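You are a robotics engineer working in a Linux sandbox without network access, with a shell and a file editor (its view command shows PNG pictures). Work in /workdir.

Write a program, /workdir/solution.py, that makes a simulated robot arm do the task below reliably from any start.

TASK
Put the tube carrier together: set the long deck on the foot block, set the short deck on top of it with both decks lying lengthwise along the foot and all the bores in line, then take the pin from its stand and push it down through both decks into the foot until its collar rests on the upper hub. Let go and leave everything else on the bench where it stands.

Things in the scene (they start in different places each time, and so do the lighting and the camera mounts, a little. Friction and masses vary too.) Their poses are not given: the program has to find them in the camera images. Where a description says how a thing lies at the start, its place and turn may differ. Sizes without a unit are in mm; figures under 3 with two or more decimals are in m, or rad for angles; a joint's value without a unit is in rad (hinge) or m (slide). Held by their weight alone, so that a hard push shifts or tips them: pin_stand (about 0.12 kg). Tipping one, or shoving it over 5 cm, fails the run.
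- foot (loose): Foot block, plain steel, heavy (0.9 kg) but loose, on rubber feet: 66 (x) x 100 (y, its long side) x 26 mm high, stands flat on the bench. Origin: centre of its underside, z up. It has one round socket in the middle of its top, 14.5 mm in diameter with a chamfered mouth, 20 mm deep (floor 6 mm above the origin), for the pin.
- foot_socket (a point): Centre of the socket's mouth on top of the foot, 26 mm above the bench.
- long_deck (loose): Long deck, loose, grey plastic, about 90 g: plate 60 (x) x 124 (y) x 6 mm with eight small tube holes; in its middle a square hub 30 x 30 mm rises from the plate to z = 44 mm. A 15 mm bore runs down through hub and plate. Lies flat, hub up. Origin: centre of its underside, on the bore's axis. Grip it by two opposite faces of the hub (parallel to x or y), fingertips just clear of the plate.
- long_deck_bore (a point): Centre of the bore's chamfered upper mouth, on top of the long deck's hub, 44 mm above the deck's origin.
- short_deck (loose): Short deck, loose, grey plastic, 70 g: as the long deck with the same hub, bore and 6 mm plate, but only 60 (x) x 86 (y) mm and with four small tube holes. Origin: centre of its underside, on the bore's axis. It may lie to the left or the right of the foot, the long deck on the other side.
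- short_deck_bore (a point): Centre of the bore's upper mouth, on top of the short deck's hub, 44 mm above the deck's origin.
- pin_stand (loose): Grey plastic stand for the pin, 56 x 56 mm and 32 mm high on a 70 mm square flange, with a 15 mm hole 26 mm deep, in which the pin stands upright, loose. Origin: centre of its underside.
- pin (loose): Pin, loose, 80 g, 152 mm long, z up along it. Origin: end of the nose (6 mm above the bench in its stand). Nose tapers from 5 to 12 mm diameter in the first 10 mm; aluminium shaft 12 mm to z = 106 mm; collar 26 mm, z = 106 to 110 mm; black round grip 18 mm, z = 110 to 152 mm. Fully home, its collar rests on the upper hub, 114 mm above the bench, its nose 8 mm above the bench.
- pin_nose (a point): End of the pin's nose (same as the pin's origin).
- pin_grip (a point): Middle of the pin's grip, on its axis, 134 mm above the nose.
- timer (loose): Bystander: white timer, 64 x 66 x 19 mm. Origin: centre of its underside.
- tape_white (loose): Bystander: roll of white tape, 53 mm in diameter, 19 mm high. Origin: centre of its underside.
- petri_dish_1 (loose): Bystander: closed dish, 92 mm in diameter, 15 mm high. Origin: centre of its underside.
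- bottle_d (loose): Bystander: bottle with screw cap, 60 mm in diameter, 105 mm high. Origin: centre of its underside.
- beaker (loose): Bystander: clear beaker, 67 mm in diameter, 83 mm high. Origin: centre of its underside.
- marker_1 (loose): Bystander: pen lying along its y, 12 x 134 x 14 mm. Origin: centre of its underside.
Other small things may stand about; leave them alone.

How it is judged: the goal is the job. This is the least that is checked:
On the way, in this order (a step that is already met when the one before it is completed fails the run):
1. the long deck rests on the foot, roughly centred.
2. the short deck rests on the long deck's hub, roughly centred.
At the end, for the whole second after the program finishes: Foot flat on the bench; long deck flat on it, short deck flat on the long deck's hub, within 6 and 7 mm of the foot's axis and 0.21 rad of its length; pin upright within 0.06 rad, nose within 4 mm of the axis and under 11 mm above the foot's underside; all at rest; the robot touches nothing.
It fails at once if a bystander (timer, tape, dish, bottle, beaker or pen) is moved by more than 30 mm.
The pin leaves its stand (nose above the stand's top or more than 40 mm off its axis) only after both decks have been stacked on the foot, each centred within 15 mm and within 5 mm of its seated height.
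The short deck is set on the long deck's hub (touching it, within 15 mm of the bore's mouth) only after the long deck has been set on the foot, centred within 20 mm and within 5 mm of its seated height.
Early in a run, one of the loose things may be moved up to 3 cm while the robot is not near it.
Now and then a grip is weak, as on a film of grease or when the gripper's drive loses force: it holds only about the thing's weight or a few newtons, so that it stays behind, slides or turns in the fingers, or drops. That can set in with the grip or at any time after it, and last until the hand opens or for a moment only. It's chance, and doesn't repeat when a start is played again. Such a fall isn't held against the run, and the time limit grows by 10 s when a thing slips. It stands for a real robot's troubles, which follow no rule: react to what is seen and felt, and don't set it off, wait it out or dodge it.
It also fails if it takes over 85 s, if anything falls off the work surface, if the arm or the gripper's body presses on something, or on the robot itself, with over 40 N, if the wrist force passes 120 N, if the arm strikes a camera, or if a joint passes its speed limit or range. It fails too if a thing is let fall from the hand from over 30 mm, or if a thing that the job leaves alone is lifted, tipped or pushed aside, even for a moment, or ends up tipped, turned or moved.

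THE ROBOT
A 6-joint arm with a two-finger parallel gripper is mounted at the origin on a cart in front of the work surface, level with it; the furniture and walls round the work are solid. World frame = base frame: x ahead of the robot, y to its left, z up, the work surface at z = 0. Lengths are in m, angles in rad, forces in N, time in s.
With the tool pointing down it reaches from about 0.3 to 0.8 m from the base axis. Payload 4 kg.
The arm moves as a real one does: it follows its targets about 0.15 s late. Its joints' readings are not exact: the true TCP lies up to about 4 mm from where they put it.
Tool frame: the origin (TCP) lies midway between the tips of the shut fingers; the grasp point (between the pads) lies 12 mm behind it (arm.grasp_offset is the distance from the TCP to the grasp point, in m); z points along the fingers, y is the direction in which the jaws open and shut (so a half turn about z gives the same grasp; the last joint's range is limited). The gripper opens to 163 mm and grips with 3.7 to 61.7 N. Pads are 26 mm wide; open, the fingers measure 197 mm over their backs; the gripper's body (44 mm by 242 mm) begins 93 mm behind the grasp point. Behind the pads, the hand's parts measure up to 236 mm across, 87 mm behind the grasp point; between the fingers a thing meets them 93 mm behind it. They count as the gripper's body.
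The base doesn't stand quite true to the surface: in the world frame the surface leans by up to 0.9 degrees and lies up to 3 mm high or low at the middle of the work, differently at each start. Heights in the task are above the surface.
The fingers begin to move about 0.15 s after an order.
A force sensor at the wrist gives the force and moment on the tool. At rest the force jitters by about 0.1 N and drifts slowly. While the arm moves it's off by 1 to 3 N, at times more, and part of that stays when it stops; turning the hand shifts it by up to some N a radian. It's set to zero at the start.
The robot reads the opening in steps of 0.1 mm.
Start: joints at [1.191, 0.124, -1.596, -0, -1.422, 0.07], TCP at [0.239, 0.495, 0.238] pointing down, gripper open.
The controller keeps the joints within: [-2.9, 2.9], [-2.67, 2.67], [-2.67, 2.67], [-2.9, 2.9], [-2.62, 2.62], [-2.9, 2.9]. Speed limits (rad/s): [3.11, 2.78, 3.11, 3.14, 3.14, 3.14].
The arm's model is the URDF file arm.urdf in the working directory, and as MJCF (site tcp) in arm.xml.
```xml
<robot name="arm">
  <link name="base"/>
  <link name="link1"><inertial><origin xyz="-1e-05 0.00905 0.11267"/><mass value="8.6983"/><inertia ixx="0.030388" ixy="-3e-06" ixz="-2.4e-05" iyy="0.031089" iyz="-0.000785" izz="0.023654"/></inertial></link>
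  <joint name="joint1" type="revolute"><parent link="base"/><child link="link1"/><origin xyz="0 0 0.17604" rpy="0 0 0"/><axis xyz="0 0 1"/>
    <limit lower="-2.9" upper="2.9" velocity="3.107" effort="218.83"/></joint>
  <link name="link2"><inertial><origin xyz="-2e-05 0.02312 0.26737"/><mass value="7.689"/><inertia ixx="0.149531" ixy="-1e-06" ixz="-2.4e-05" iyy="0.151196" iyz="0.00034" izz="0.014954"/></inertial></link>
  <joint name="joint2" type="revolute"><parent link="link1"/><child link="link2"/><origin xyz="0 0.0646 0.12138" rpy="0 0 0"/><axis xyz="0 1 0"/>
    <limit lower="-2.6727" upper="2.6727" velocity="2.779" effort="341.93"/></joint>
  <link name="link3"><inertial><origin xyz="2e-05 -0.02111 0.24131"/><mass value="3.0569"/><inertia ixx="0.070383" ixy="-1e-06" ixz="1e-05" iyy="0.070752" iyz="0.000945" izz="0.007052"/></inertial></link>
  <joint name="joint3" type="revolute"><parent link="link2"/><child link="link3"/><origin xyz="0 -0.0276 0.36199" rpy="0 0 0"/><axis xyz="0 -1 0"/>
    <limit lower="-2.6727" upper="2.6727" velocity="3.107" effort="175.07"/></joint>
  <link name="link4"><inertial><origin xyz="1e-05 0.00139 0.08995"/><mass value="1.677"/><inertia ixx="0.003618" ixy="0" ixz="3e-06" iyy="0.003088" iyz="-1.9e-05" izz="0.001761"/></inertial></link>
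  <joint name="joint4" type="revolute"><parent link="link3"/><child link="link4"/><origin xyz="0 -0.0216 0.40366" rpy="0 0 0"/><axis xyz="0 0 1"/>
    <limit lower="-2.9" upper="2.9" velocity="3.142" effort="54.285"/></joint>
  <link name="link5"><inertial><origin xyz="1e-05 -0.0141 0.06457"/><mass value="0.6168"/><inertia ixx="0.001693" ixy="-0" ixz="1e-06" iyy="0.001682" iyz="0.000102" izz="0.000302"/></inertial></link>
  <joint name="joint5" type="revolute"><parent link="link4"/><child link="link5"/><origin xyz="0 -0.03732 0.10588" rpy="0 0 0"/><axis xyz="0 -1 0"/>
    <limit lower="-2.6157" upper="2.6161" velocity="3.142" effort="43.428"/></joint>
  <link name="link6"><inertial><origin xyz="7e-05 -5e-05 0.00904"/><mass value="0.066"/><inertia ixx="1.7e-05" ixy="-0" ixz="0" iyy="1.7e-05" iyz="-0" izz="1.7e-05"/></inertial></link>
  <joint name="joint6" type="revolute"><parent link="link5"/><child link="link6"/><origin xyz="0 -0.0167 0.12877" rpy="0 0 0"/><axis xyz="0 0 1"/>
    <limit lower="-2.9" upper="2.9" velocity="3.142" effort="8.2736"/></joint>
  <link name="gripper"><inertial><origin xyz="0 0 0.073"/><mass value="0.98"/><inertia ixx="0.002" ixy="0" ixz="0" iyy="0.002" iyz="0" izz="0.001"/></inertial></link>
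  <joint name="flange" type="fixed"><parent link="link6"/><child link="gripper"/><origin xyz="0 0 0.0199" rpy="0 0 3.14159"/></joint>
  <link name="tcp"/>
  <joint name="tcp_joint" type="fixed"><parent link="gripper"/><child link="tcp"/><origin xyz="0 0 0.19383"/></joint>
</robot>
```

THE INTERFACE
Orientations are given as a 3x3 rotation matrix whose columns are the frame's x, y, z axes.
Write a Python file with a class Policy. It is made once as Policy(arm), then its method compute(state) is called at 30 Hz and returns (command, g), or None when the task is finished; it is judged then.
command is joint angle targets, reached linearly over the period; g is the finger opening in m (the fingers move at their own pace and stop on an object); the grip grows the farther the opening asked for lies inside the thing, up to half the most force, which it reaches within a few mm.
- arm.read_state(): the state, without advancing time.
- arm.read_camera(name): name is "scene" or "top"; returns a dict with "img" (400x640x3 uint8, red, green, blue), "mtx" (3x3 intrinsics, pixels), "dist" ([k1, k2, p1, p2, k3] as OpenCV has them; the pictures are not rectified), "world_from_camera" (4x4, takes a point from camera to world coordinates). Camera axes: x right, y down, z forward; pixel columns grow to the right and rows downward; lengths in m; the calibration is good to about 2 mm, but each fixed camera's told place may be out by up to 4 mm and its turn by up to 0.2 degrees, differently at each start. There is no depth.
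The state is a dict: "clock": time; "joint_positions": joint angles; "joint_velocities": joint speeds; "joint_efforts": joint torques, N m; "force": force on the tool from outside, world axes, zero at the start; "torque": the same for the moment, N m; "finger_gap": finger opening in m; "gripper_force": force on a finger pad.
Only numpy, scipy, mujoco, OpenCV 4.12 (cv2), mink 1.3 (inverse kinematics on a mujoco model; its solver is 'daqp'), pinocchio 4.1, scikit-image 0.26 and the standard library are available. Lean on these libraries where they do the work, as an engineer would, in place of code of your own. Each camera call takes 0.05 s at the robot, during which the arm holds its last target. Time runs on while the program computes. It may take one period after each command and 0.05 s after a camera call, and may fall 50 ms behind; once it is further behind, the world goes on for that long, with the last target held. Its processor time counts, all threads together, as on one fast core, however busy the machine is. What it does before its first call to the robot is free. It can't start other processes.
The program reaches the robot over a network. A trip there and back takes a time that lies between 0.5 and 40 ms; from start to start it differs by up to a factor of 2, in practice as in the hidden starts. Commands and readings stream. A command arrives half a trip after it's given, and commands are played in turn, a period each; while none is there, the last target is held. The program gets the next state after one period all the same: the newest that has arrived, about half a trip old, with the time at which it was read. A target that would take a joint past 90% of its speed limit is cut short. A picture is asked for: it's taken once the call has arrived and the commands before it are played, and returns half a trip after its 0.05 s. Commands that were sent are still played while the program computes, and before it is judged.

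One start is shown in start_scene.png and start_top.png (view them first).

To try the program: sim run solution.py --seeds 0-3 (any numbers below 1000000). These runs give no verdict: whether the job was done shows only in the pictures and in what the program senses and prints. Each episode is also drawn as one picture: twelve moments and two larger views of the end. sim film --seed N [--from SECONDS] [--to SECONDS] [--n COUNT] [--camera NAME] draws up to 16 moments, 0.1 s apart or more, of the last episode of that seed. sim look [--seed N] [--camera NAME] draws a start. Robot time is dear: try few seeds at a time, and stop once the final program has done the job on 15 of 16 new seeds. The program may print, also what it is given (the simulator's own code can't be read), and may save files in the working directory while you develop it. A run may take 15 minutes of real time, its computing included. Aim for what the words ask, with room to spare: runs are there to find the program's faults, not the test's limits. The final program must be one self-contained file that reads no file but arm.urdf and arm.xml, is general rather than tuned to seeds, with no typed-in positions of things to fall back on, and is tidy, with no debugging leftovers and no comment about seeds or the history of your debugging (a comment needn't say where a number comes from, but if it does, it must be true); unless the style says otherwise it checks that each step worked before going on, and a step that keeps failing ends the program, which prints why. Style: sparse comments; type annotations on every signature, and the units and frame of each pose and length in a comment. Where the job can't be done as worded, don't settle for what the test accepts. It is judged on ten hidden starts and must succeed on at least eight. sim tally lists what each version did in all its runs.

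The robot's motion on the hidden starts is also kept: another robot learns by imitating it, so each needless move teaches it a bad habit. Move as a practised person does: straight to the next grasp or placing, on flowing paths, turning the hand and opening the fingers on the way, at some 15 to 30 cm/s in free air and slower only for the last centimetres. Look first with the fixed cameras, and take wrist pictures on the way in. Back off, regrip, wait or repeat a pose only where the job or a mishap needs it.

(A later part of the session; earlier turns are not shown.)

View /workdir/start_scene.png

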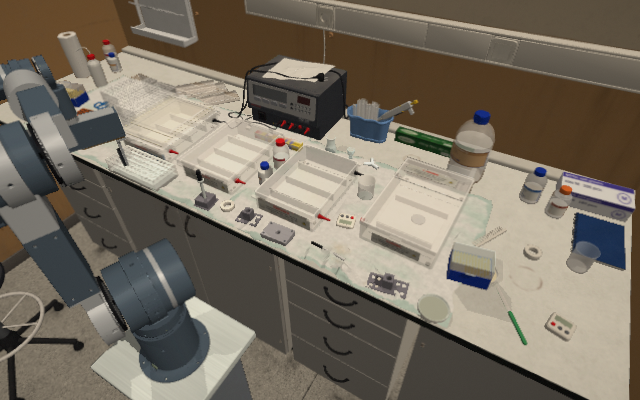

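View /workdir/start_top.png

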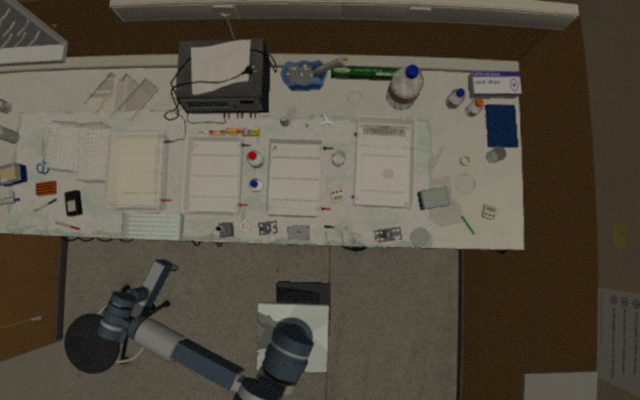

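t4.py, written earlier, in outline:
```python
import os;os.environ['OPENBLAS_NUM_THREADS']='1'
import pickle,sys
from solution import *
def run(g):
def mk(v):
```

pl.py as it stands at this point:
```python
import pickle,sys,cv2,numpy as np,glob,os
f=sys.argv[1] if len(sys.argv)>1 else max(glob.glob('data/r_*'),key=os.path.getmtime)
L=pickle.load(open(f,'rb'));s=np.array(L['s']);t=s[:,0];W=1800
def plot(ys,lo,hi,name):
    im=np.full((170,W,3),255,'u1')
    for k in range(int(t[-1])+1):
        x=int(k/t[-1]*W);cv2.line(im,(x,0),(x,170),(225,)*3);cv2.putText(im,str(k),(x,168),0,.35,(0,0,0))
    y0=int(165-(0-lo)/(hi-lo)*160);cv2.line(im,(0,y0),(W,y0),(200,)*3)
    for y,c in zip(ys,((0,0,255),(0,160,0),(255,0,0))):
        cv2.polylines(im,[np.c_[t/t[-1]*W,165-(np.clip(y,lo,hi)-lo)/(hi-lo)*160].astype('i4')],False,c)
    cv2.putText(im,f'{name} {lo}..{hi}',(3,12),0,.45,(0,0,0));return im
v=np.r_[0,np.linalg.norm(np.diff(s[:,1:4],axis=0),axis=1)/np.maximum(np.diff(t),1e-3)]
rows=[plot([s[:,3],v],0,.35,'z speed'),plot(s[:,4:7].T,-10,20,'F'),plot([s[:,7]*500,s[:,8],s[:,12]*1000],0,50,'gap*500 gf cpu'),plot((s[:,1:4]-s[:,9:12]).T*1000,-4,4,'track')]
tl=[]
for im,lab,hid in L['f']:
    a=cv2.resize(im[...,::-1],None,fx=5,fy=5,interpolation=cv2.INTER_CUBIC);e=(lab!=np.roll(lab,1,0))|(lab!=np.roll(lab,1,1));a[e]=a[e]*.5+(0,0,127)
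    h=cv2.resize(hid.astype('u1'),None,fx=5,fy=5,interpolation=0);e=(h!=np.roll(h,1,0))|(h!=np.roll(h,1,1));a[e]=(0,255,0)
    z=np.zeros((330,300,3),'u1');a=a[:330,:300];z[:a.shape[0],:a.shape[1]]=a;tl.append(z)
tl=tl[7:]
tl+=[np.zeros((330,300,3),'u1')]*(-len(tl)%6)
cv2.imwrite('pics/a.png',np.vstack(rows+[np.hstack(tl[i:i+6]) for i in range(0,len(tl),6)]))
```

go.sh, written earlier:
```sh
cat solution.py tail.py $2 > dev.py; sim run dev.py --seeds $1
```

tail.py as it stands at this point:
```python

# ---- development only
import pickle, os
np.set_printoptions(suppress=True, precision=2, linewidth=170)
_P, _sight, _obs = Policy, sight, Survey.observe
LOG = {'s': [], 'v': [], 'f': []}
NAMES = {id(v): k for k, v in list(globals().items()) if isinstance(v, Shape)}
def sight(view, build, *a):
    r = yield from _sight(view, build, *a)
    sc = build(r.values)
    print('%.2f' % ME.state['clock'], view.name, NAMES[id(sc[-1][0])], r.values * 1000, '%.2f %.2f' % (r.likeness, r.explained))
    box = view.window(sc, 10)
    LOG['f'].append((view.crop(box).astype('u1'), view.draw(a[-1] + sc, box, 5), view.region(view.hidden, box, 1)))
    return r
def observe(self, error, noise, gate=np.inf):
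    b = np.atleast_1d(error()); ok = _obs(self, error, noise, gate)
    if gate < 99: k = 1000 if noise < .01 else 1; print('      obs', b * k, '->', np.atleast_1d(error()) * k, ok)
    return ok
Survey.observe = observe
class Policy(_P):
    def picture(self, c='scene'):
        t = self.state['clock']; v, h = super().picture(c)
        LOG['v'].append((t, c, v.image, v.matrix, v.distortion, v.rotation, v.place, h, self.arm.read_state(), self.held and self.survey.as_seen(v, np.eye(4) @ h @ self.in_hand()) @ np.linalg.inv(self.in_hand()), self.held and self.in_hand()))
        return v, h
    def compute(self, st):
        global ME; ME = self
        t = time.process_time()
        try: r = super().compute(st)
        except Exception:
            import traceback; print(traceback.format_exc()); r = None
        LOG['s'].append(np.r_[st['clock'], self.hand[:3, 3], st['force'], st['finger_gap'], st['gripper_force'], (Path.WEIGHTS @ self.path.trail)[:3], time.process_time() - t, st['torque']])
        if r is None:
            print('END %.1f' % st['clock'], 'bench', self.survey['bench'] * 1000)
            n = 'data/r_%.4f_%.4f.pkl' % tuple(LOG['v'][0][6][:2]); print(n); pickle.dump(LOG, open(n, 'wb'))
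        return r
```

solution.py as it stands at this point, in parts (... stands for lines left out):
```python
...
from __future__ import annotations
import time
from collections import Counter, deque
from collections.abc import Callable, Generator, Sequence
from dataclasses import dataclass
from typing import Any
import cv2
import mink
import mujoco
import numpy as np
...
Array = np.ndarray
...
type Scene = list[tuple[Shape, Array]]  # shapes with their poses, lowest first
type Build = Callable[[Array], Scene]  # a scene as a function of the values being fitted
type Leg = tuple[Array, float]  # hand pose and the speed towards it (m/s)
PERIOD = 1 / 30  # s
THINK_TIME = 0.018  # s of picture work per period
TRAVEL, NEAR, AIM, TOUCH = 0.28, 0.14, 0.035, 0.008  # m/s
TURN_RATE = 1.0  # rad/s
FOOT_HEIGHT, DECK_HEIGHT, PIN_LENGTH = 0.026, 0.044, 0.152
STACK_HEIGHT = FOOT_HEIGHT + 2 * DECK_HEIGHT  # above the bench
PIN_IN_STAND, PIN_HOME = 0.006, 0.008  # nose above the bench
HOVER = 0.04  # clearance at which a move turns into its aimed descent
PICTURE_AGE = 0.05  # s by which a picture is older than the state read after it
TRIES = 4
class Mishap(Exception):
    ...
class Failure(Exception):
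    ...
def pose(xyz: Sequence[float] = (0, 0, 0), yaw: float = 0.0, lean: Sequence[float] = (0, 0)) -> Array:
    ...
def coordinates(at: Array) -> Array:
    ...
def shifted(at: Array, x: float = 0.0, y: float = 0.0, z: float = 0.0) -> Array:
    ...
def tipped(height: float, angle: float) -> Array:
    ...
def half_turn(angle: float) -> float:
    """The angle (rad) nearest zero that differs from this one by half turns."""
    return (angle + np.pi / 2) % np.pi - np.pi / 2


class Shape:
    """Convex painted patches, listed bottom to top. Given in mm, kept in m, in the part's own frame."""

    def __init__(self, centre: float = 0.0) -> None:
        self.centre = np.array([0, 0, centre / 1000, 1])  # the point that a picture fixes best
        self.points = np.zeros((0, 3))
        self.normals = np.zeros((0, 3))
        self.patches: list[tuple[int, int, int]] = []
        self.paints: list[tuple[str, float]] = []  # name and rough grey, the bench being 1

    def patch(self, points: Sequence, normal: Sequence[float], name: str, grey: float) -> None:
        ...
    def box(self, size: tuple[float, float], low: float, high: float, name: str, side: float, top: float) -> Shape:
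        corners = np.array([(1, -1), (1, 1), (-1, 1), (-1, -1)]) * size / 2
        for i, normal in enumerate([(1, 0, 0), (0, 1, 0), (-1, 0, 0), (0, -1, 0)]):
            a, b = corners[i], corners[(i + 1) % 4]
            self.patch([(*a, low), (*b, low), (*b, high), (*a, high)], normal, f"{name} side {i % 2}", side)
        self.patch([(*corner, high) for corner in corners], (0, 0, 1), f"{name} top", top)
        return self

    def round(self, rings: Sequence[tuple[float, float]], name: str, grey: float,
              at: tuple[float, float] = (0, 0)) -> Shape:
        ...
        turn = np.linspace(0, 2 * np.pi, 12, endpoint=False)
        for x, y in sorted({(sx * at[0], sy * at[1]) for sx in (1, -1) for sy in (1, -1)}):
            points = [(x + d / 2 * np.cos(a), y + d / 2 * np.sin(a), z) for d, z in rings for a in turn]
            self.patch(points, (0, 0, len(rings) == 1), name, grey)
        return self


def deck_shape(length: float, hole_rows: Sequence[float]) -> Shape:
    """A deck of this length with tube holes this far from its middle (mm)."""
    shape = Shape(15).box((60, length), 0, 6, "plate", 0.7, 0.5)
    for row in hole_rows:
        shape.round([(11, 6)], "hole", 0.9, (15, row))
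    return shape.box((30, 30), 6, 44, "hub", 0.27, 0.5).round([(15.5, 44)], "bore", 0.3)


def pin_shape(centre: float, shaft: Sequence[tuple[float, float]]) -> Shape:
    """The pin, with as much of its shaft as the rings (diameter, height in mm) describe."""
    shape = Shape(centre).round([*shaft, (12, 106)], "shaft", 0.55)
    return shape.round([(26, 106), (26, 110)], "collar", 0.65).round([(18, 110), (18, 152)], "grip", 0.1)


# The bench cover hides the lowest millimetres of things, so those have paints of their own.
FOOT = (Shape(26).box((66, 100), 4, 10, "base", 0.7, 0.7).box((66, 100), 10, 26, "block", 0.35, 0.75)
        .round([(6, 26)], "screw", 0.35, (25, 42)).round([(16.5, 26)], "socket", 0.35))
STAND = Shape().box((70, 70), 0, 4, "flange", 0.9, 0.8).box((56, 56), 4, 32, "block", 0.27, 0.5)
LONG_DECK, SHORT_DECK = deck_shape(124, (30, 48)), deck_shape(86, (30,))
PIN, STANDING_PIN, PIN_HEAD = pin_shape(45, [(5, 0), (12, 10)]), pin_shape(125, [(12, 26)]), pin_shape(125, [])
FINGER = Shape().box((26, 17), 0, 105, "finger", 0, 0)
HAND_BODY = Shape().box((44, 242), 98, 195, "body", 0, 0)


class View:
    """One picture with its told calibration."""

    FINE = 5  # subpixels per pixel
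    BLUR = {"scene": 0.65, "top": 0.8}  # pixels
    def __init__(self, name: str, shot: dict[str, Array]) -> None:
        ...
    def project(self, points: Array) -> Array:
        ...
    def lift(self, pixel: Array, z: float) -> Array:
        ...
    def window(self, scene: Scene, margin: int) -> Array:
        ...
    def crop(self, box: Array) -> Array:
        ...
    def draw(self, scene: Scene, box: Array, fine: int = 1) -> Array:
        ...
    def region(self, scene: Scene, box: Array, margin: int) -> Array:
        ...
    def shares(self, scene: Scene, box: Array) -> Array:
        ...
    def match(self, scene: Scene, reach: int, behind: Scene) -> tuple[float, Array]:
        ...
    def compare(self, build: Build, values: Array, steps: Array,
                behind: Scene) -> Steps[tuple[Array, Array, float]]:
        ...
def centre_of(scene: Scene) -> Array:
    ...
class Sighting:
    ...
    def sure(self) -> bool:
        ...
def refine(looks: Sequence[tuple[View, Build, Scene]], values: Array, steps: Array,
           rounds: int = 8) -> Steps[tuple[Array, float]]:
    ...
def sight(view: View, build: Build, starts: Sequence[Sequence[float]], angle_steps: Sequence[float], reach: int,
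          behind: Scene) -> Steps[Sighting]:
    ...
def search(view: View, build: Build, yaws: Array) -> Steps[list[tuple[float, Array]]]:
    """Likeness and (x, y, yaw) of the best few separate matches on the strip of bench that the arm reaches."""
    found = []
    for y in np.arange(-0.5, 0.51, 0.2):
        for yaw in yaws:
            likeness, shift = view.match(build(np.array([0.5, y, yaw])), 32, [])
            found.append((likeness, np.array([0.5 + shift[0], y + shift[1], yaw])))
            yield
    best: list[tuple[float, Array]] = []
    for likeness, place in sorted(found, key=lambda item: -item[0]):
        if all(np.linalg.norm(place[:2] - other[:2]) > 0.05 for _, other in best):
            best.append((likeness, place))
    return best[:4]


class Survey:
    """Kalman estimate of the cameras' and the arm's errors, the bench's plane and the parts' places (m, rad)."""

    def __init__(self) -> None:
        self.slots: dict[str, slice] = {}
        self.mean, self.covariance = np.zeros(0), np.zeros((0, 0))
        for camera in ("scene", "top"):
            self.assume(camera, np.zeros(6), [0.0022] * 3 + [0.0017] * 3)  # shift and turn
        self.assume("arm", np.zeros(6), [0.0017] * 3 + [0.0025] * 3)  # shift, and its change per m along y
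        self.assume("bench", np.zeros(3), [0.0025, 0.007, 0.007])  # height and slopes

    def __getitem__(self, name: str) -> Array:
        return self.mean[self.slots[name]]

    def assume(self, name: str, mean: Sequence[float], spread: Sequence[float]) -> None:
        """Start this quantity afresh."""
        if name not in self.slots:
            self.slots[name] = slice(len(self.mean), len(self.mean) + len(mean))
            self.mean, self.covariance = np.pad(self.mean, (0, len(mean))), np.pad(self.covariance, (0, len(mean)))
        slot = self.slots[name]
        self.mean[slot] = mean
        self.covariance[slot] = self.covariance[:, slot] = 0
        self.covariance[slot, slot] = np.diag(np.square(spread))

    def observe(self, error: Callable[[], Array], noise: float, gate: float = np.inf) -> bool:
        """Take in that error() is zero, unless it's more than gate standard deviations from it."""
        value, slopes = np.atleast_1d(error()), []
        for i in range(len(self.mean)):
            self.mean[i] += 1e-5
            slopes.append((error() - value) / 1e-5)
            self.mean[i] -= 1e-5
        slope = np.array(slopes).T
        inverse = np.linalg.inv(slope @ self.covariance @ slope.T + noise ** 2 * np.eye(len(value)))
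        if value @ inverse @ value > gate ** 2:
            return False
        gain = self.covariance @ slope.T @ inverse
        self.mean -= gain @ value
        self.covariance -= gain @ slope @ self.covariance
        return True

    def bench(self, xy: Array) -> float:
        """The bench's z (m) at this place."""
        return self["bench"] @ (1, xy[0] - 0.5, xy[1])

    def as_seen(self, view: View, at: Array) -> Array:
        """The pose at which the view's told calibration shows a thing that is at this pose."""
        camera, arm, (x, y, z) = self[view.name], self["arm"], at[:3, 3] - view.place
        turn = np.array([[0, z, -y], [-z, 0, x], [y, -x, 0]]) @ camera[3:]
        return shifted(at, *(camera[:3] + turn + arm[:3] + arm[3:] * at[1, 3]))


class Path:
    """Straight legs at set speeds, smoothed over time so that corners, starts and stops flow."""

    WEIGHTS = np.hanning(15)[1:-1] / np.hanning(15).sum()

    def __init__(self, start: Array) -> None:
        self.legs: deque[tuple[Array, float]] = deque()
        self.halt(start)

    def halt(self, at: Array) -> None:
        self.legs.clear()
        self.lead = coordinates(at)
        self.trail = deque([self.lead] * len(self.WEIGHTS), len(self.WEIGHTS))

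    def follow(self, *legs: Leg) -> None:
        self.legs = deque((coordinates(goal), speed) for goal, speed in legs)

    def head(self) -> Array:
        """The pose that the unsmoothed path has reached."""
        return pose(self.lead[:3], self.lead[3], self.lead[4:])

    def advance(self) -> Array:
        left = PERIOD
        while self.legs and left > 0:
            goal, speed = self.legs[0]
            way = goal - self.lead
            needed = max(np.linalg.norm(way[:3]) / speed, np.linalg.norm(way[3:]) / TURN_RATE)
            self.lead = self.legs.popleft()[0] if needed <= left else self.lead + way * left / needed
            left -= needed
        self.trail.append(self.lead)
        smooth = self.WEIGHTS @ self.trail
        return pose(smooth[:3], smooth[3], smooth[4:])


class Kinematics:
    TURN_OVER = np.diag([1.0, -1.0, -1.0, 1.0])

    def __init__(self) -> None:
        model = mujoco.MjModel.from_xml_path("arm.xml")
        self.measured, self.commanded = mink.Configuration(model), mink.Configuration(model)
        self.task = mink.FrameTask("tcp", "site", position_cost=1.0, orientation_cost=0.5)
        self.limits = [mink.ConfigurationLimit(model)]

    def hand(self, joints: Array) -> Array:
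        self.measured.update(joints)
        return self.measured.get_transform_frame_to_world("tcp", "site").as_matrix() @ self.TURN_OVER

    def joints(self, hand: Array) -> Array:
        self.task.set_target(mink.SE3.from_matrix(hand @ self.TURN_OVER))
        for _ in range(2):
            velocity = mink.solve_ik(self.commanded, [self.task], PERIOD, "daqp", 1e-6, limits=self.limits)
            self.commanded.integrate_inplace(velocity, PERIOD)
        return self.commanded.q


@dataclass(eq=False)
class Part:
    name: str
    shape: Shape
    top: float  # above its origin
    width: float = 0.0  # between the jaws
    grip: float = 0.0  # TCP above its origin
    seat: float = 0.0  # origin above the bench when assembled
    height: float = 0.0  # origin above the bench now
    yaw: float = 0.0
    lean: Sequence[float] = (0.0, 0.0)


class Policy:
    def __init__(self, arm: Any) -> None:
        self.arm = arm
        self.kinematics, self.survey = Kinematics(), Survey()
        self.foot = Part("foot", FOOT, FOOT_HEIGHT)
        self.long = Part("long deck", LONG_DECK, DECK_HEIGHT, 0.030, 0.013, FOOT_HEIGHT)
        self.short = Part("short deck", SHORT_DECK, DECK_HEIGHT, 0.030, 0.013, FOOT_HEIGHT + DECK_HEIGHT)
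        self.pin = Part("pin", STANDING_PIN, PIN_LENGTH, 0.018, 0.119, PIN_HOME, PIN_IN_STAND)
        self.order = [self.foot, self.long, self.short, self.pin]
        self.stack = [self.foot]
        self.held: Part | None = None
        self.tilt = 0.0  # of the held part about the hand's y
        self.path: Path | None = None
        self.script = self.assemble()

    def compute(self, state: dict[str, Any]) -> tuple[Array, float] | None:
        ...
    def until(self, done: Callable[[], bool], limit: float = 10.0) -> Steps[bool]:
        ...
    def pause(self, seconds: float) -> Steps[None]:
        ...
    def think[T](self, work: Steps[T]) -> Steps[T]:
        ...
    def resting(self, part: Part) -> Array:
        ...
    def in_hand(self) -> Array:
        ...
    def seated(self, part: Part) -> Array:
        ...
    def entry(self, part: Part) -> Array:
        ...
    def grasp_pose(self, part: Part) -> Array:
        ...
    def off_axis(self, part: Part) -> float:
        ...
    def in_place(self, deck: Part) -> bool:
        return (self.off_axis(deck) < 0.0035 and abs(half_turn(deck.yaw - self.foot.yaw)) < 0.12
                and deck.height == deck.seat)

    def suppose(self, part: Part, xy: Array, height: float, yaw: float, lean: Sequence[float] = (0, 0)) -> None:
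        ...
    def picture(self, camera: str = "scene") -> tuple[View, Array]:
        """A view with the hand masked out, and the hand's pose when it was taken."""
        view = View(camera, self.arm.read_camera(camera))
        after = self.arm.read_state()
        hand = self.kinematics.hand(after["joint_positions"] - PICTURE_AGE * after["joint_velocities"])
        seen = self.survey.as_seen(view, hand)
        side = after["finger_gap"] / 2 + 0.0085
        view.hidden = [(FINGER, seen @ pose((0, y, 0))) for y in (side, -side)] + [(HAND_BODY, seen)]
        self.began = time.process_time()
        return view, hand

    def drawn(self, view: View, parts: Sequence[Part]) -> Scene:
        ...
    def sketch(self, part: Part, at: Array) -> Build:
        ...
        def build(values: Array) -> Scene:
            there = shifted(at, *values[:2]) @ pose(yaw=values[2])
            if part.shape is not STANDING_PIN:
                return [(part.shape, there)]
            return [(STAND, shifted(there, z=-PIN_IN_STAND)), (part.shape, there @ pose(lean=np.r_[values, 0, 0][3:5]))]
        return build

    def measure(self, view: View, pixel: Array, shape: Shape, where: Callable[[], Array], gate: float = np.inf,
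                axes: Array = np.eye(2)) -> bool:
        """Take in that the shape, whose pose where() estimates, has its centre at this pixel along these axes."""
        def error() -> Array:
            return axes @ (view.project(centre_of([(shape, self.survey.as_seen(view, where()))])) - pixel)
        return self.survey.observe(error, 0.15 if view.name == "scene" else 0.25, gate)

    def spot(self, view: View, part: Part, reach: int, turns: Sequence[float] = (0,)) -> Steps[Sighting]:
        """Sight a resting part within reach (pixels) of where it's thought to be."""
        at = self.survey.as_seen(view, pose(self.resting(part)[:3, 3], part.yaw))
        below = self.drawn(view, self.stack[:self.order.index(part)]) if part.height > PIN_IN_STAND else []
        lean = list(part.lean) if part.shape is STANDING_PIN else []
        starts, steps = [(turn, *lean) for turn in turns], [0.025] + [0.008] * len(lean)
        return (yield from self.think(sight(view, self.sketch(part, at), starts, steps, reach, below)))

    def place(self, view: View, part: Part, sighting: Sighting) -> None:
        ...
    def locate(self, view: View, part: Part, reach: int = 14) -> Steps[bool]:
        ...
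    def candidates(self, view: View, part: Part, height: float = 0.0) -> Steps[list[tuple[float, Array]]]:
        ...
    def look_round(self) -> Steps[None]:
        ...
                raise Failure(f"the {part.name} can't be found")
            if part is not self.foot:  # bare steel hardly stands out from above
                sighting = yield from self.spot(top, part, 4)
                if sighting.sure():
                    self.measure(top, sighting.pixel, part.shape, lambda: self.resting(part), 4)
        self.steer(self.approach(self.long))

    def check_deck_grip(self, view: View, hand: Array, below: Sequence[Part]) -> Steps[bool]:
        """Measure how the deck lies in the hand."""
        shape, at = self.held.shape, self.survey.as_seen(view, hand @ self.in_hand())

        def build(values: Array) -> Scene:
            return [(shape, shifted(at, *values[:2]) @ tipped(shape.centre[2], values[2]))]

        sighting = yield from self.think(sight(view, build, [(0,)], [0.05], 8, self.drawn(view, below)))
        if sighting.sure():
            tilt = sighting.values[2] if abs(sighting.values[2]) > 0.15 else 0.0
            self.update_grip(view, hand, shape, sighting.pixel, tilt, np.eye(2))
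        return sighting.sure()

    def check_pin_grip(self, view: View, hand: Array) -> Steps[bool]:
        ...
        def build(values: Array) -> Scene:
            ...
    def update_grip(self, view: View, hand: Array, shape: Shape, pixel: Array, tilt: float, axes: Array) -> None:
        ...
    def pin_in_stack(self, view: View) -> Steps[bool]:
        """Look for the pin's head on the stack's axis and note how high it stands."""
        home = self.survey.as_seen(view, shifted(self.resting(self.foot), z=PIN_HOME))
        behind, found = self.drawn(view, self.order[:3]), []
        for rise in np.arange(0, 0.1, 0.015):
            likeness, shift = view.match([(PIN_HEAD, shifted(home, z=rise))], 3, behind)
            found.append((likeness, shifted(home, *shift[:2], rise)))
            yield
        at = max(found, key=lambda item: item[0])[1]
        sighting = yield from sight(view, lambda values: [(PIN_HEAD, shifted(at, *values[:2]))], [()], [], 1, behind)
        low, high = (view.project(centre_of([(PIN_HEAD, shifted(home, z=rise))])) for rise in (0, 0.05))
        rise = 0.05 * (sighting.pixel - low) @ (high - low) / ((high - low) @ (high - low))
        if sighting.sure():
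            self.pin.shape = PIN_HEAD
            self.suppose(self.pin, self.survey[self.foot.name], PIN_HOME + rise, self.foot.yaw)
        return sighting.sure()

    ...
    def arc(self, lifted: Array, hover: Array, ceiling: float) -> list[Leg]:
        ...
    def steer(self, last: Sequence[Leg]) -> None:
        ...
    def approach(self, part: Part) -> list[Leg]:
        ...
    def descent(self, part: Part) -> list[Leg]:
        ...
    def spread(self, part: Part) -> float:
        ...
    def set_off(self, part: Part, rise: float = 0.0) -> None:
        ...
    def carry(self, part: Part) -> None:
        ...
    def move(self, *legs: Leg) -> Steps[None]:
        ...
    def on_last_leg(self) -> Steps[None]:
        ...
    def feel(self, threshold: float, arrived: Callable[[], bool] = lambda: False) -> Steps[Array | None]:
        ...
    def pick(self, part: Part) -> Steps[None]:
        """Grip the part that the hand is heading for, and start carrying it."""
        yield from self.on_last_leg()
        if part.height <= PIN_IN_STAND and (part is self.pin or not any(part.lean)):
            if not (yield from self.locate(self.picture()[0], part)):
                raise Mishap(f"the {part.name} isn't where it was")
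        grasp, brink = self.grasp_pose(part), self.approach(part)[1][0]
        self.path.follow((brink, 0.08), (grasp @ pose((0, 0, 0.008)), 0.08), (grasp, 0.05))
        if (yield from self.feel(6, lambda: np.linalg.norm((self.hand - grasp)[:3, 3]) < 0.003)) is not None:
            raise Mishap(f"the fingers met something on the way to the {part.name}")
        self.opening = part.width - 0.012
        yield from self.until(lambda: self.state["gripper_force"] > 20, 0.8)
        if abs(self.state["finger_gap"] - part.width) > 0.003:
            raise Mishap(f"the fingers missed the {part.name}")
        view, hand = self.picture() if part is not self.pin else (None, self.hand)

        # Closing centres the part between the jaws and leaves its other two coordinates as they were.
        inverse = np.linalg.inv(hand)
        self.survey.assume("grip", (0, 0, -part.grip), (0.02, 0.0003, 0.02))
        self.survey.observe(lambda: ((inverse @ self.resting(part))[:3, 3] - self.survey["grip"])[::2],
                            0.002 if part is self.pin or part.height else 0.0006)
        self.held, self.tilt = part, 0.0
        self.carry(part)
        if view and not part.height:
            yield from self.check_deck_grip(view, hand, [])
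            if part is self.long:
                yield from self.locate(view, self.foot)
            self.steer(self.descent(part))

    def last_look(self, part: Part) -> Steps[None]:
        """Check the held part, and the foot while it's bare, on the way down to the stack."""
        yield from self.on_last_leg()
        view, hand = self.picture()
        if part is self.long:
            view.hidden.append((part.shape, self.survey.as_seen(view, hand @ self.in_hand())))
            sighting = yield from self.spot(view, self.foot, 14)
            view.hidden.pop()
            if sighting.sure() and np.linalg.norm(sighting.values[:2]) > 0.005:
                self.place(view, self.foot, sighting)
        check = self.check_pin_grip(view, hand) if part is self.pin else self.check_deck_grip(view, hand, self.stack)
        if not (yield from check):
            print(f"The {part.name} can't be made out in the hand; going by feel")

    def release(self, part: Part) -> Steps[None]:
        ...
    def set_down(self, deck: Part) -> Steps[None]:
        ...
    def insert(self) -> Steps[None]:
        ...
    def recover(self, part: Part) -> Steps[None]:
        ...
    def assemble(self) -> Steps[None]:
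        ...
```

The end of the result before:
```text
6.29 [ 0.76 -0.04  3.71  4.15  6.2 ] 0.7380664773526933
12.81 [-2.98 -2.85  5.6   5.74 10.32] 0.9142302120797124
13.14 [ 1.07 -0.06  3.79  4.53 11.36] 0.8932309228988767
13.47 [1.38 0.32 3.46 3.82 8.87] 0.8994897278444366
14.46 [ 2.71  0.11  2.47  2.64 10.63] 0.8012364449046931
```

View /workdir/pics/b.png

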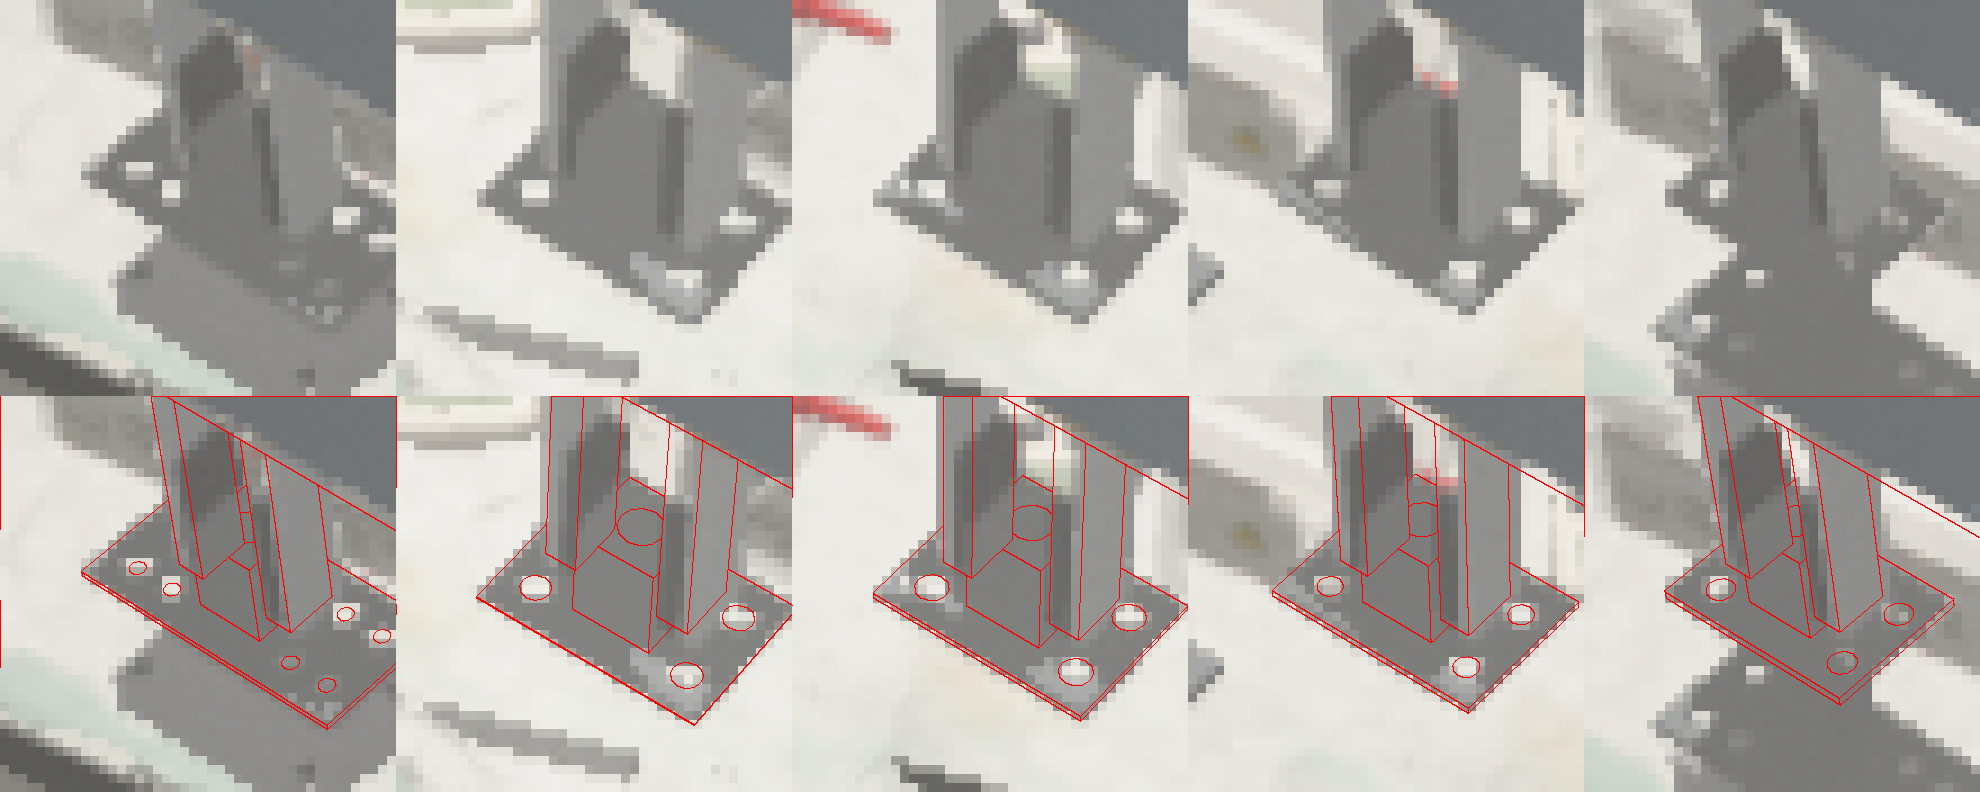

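```bash
cd /workdir; cat > t6.py <<'E'
from t4 import *
def lifted(rows,length,w,low,hz,hd,hub=30):
    shape = Shape(15).box((w, length), low, 6, "deck", 0.27, 0.5)
    for row in rows: shape.round([(hd, hz)], "hole", 0.7, (15, row))
    return shape.box((hub, hub), 6, 44, "deck", 0.27, 0.5).round([(15.5, 44)], "bore", 0.3)
L=pickle.load(open('data/r_-0.2406_-0.6212.pkl','rb'));res=pickle.load(open('res.pkl','rb'))
F=Shape().box((22,12),3,105,'f',0,0);HB=Shape().box((40,242),108,195,'b',0,0)
for g in (1,2.2):
  print('gamma',g)
  for v in L['v']:
    if v[9] is None or not 12<v[0]<14: continue
    V=mk(v);V.image=(V.image/255)**g*255;h=v[9];V.hidden=[(F,h@pose((0,y,0))) for y in(.022,-.022)]+[(HB,h)]
    b=lambda p:[(lifted((30,),*p[2:4],0,*p[4:]),shifted(h@v[10],*p[:2]))]
    r,e=run(refine([(V,b,[])],np.array([0,0,85,59,4,11.]),np.array([.001,.001,1,1,1,1]),20));print(round(v[0],2),r*[1000,1000,1,1,1,1],e)
  for i in (1,2,3,7):
    V=View('scene',pickle.load(open(f'data/p{i}.pkl','rb'))['scene'][0]);V.image=(V.image/255)**g*255;q=res[i,'long'][0]
    b=lambda p:[(lifted((30,48),*p[2:]),pose((*(q[:2]+p[:2]),0),q[2]))]
    r,e=run(refine([(V,b,[])],np.array([0,0,124,60,3,5,11.,30]),np.array([.001,.001,1,1,1,1,1,1]),20));print(i,r[:2]*1000,r[2:],e)
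E
python t6.py
```

```text
gamma 1
12.81 [-1.02 -1.98 83.66 56.51  3.22 10.32] 0.9160576724622812
13.14 [ 2.39  0.5  84.29 57.53  3.02 10.81] 0.8987206907129806
13.47 [ 2.88  1.08 83.24 57.62  1.89  8.98] 0.9050443371175458
1 [0.53 0.21] [122.76  58.49   4.75   5.36  11.62  29.53] 0.9245349135077531
2 [0.18 0.1 ] [122.19  60.07   5.14   5.68  11.05  28.71] 0.9303507859778559
3 [0.78 0.22] [123.05  58.17   3.82   4.65  10.06  29.19] 0.9321334776188767
7 [-0.02  0.15] [122.82  60.76   5.77   5.61  10.73  28.76] 0.9300546407366493
gamma 2.2
12.81 [-0.98 -1.85 84.42 57.09  3.17  9.9 ] 0.9231150310052856
13.14 [ 2.17  0.42 85.44 58.06  3.79  9.58] 0.9078573523243076
13.47 [ 2.92  1.06 84.   58.69  2.06  7.6 ] 0.9077293405575438
1 [0.71 0.2 ] [123.09  58.9    4.14   5.26  10.96  29.86] 0.9339510376555088
2 [0.52 0.25] [122.1   59.95   4.66   5.32  10.62  29.03] 0.9352614139961447
3 [1.02 0.41] [123.51  58.16   2.78   4.42   9.77  29.26] 0.9344123320217415
7 [0.34 0.31] [123.02  60.54   5.     5.38  10.07  29.07] 0.9346416752725737
```

```bash
cd /workdir; python - <<'E'
s=open('solution.py').read()
def rep(a,b,n=1):
    global s
    assert s.count(a)>=1,a
    s=s.replace(a,b)
rep('''    def __init__(self, centre: float = 0.0)''','''    TRIM = 1.6  # mm by which drawing widens a box

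    def __init__(self, centre: float = 0.0)''')
rep('* size / 2','* np.subtract(size, self.TRIM) / 2')
a=s.index('def deck_shape');b=s.index('def pin_shape')
s=s[:a]+'''def deck_shape(length: float, hole_rows: Sequence[float], covered: float) -> Shape:
    """A deck with tube holes this far from its middle, less its lowest, covered part (all in mm)."""
    shape = Shape(10).box((60, length), covered, 6, "deck", 0.27, 0.5)
    for row in hole_rows:
        shape.round([(10.5, (covered + 6) / 2)], "hole", 0.9, (15, row))
    return shape.box((30, 30), 6, 44, "deck", 0.27, 0.5).round([(15.5, 44)], "bore", 0.3)


'''+s[b:]
rep("# The bench cover hides the lowest millimetres of things, so those have paints of their own.","# The bench's wrinkled cover hides the lowest millimetres of whatever lies on it.")
rep('''LONG_DECK, SHORT_DECK = deck_shape(124, (30, 48)), deck_shape(86, (30,))''','''LONG_LYING, LONG_RAISED = deck_shape(124, (30, 48), 4.5), deck_shape(124, (30, 48), 0)
SHORT_LYING, SHORT_RAISED = deck_shape(86, (30,), 4.5), deck_shape(86, (30,), 0)''')
rep('box((26, 17), 0, 105','box((24, 15), 3, 110');rep('box((44, 242), 98, 195','box((44, 242), 104, 195');rep('/ 2 + 0.0085','/ 2 + 0.007')
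rep('''    shape: Shape
    top: float''','''    shapes: tuple[Shape, Shape]  # on the bench or in the stand, and anywhere higher
    top: float''')
rep('''    lean: Sequence[float] = (0.0, 0.0)

''','''    lean: Sequence[float] = (0.0, 0.0)

    @property
    def raised(self) -> bool:
        return self.height > PIN_IN_STAND

    @property
    def shape(self) -> Shape:
        return self.shapes[self.raised]

''')
rep('"foot", FOOT,','"foot", (FOOT, FOOT),');rep('LONG_DECK,','(LONG_LYING, LONG_RAISED),');rep('SHORT_DECK,','(SHORT_LYING, SHORT_RAISED),');rep('"pin", STANDING_PIN,','"pin", (STANDING_PIN, PIN_HEAD),')
rep('if part.height > PIN_IN_STAND else []','if part.raised else []')
rep('''            self.pin.shape = PIN_HEAD
''','');rep('PIN_HOME + rise,','PIN_HOME + max(rise, 0.0),')
rep('''hand: Array, below: Sequence[Part]) -> Steps[bool]:
        """Measure how the deck lies in the hand."""
        shape, at = self.held.shape, self''','''hand: Array, raised: bool) -> Steps[bool]:
        """Measure how the deck lies in the hand."""
        below = self.stack if raised else []
        shape, at = self.held.shapes[raised], self''')
rep('check_deck_grip(view, hand, [])','check_deck_grip(view, hand, False)');rep('check_deck_grip(view, hand, self.stack)','check_deck_grip(view, hand, True)')
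rep('part.height <= PIN_IN_STAND and (','not part.raised and (')
rep('self.off_axis(deck) < 0.0035','self.off_axis(deck) < 0.0045')
open('solution.py','w').write(s)
s=open('tail.py').read()
rep('''    def compute(self, st):''','''    def audit(self):
        # offline check of the stack from the pictures taken at the next part
        def run(g):
            try:
                while True: next(g)
            except StopIteration as e: return e.value
        for (t, v, n, foot, yaw, stack) in getattr(self, 'aud', []):
            sc = stack; sh, at = sc[-1]
            r = run(_sight(v, lambda p: [(sh, shifted(at, *p[:2]) @ pose(yaw=p[2]))], [(0,)], [.025], 3, sc[:-1]))
            print('AUDIT', n, ((at - foot)[:2, 3] + r.values[:2]) * 1000, 'yaw %.3f' % (coordinates(at)[3] + r.values[2] - yaw), '%.2f %.2f' % (r.likeness, r.explained))
    def locate(self, v, part, *a):
        if part is self.order[len(self.stack)] and len(self.stack) > 1 and not part.raised:
            d = self.stack[-1]
            self.aud = getattr(self, 'aud', []) + [(0, v, d.name, self.survey.as_seen(v, shifted(self.resting(self.foot), z=d.seat)), self.foot.yaw, self.drawn(v, self.stack))]
        return (yield from super().locate(v, part, *a))
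    def compute(self, st):''')
rep("            print('END","            self.audit(); print('END")
open('tail.py','w').write(s)
E
sh go.sh 0-1; python pl.py data/r_-0.2406_-0.6212.pkl
```

View /workdir/pics/a.png

```text
seed 0: ran (14.97 s)
  peaks (forces smoothed over 0.04 s; joint_speed as a share of its limit): {'wrist_N': 22.71, 'joint_speed': 0.18}
  printed:
    1.18 scene LONG_LYING [-0.02  1.69 42.11] 0.89 0.84
    1.24 top LONG_LYING [  1.04  -3.98 -11.87] 0.88 0.82
          obs [-0.87  0.22] -> [-0.04  0.02] True
    1.38 scene SHORT_LYING [ -0.06   0.52 146.84] 0.92 0.92
    1.41 top SHORT_LYING [ 3.91  3.68 11.18] 0.95 0.89
          obs [0.82 0.87] -> [0.13 0.05] True
    1.57 scene STANDING_PIN [-5.85 -9.8  18.95 27.86 -6.91] 0.89 0.79
    1.74 top STANDING_PIN [-1.12 -2.17  3.2  29.46 -3.02] 0.91 0.84
          obs [-0.53 -0.15] -> [-0.1   0.01] True
    1.84 scene FOOT [ -1.27  -0.98 153.65] 0.82 0.86
    3.23 scene LONG_LYING [-0.15  0.23 -2.  ] 0.88 0.84
    4.69 scene LONG_LYING [-0.43  2.98 13.68] 0.85 0.83
          obs [0.73 0.2 ] -> [ 0.03 -0.01] True
    4.79 scene FOOT [-0.06 -0.03 -1.63] 0.87 0.80
    6.53 scene FOOT [-1.55 -1.01  0.1 ] 0.76 0.89
    6.59 scene LONG_RAISED [ 1.01  0.95 45.31] 0.79 0.86
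          obs [0.07 0.29] -> [0.01 0.11] True
          obs [-0.2] -> [-0.06] True
    8.18 scene LONG_RAISED [ 0.41 -0.11 -4.16] 0.86 0.93
    10.64 scene SHORT_LYING [-0.02  0.12  3.14] 0.93 0.94
    12.07 scene SHORT_LYING [-1.11 -3.19 -7.89] 0.92 0.91
          obs [-0.8  -0.66] -> [-0.06 -0.09] True
    Trying again: the short deck slipped out of the hand
    Stopped: no recovery
    AUDIT long deck [ 0.36 -0.31] yaw -0.006 0.93 0.92
    END 13.6 bench [ 2.34 -0.55 10.35]
    data/r_-0.2406_-0.6212.pkl
seed 1: ran (19.46 s)
  peaks (forces smoothed over 0.04 s; joint_speed as a share of its limit): {'wrist_N': 14.66, 'joint_speed': 0.3}
  printed:
    1.14 scene LONG_LYING [-0.54 -0.04 51.62] 0.93 0.92
    1.21 top LONG_LYING [-4.98  5.41 -3.58] 0.94 0.89
          obs [ 1.15 -1.12] -> [ 0.06 -0.05] True
    1.31 scene SHORT_LYING [-1.76  3.66 87.17] 0.90 0.88
    1.38 top SHORT_LYING [-1.29 -1.38  2.63] 0.86 0.83
          obs [-0.31 -0.28] -> [-0.04 -0.02] True
    1.51 scene STANDING_PIN [  -4.9    -2.66 -231.99    3.55    4.44] 0.88 0.85
    1.64 top STANDING_PIN [ 0.09 -1.03 23.93 -0.51  9.77] 0.90 0.85
          obs [-0.15  0.2 ] -> [-0.05  0.07] True
    1.74 scene FOOT [-6.02 -1.8   3.37] 0.92 0.82
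    4.96 scene LONG_LYING [ -8.67 -18.63   1.97] 0.90 0.85
    6.58 scene LONG_LYING [-0.53  2.89 52.96] 0.91 0.87
          obs [0.94 0.27] -> [ 0.03 -0.02] True
    6.65 scene FOOT [0.01 0.1  0.6 ] 0.91 0.82
    9.10 scene FOOT [3.07 1.34 5.57] 0.82 0.92
    9.20 scene LONG_RAISED [-0.74  1.28 87.79] 0.63 0.79
          obs [ 0.45 -0.  ] -> [ 0.04 -0.01] True
          obs [0.02] -> [0.] True
    10.76 scene LONG_RAISED [ -1.25   0.8  -20.37] 0.81 0.88
    12.34 scene SHORT_LYING [ -0.18   0.34 -10.44] 0.86 0.78
    13.83 scene SHORT_LYING [ 0.44  0.03 92.32] 0.74 0.59
    15.65 scene SHORT_RAISED [-1.64 -1.13 35.51] 0.74 0.82
          obs [-0.   -0.45] -> [-0.01 -0.12] True
          obs [-1.99] -> [-1.06] True
    17.11 scene SHORT_RAISED [ 15.13   3.28 118.35] 0.69 0.79
    Trying again: the short deck isn't in its place
    Stopped: no recovery
    AUDIT long deck [-0.28  1.29] yaw -0.001 0.81 0.85
    END 18.1 bench [ 0.71 -0.55 -1.15]
    data/r_-0.2124_-0.5938.pkl
seed 0 drawn, picture: /workdir/pics/film_13_0.png
seed 1 drawn, picture: /workdir/pics/film_13_1.png
2 run
```

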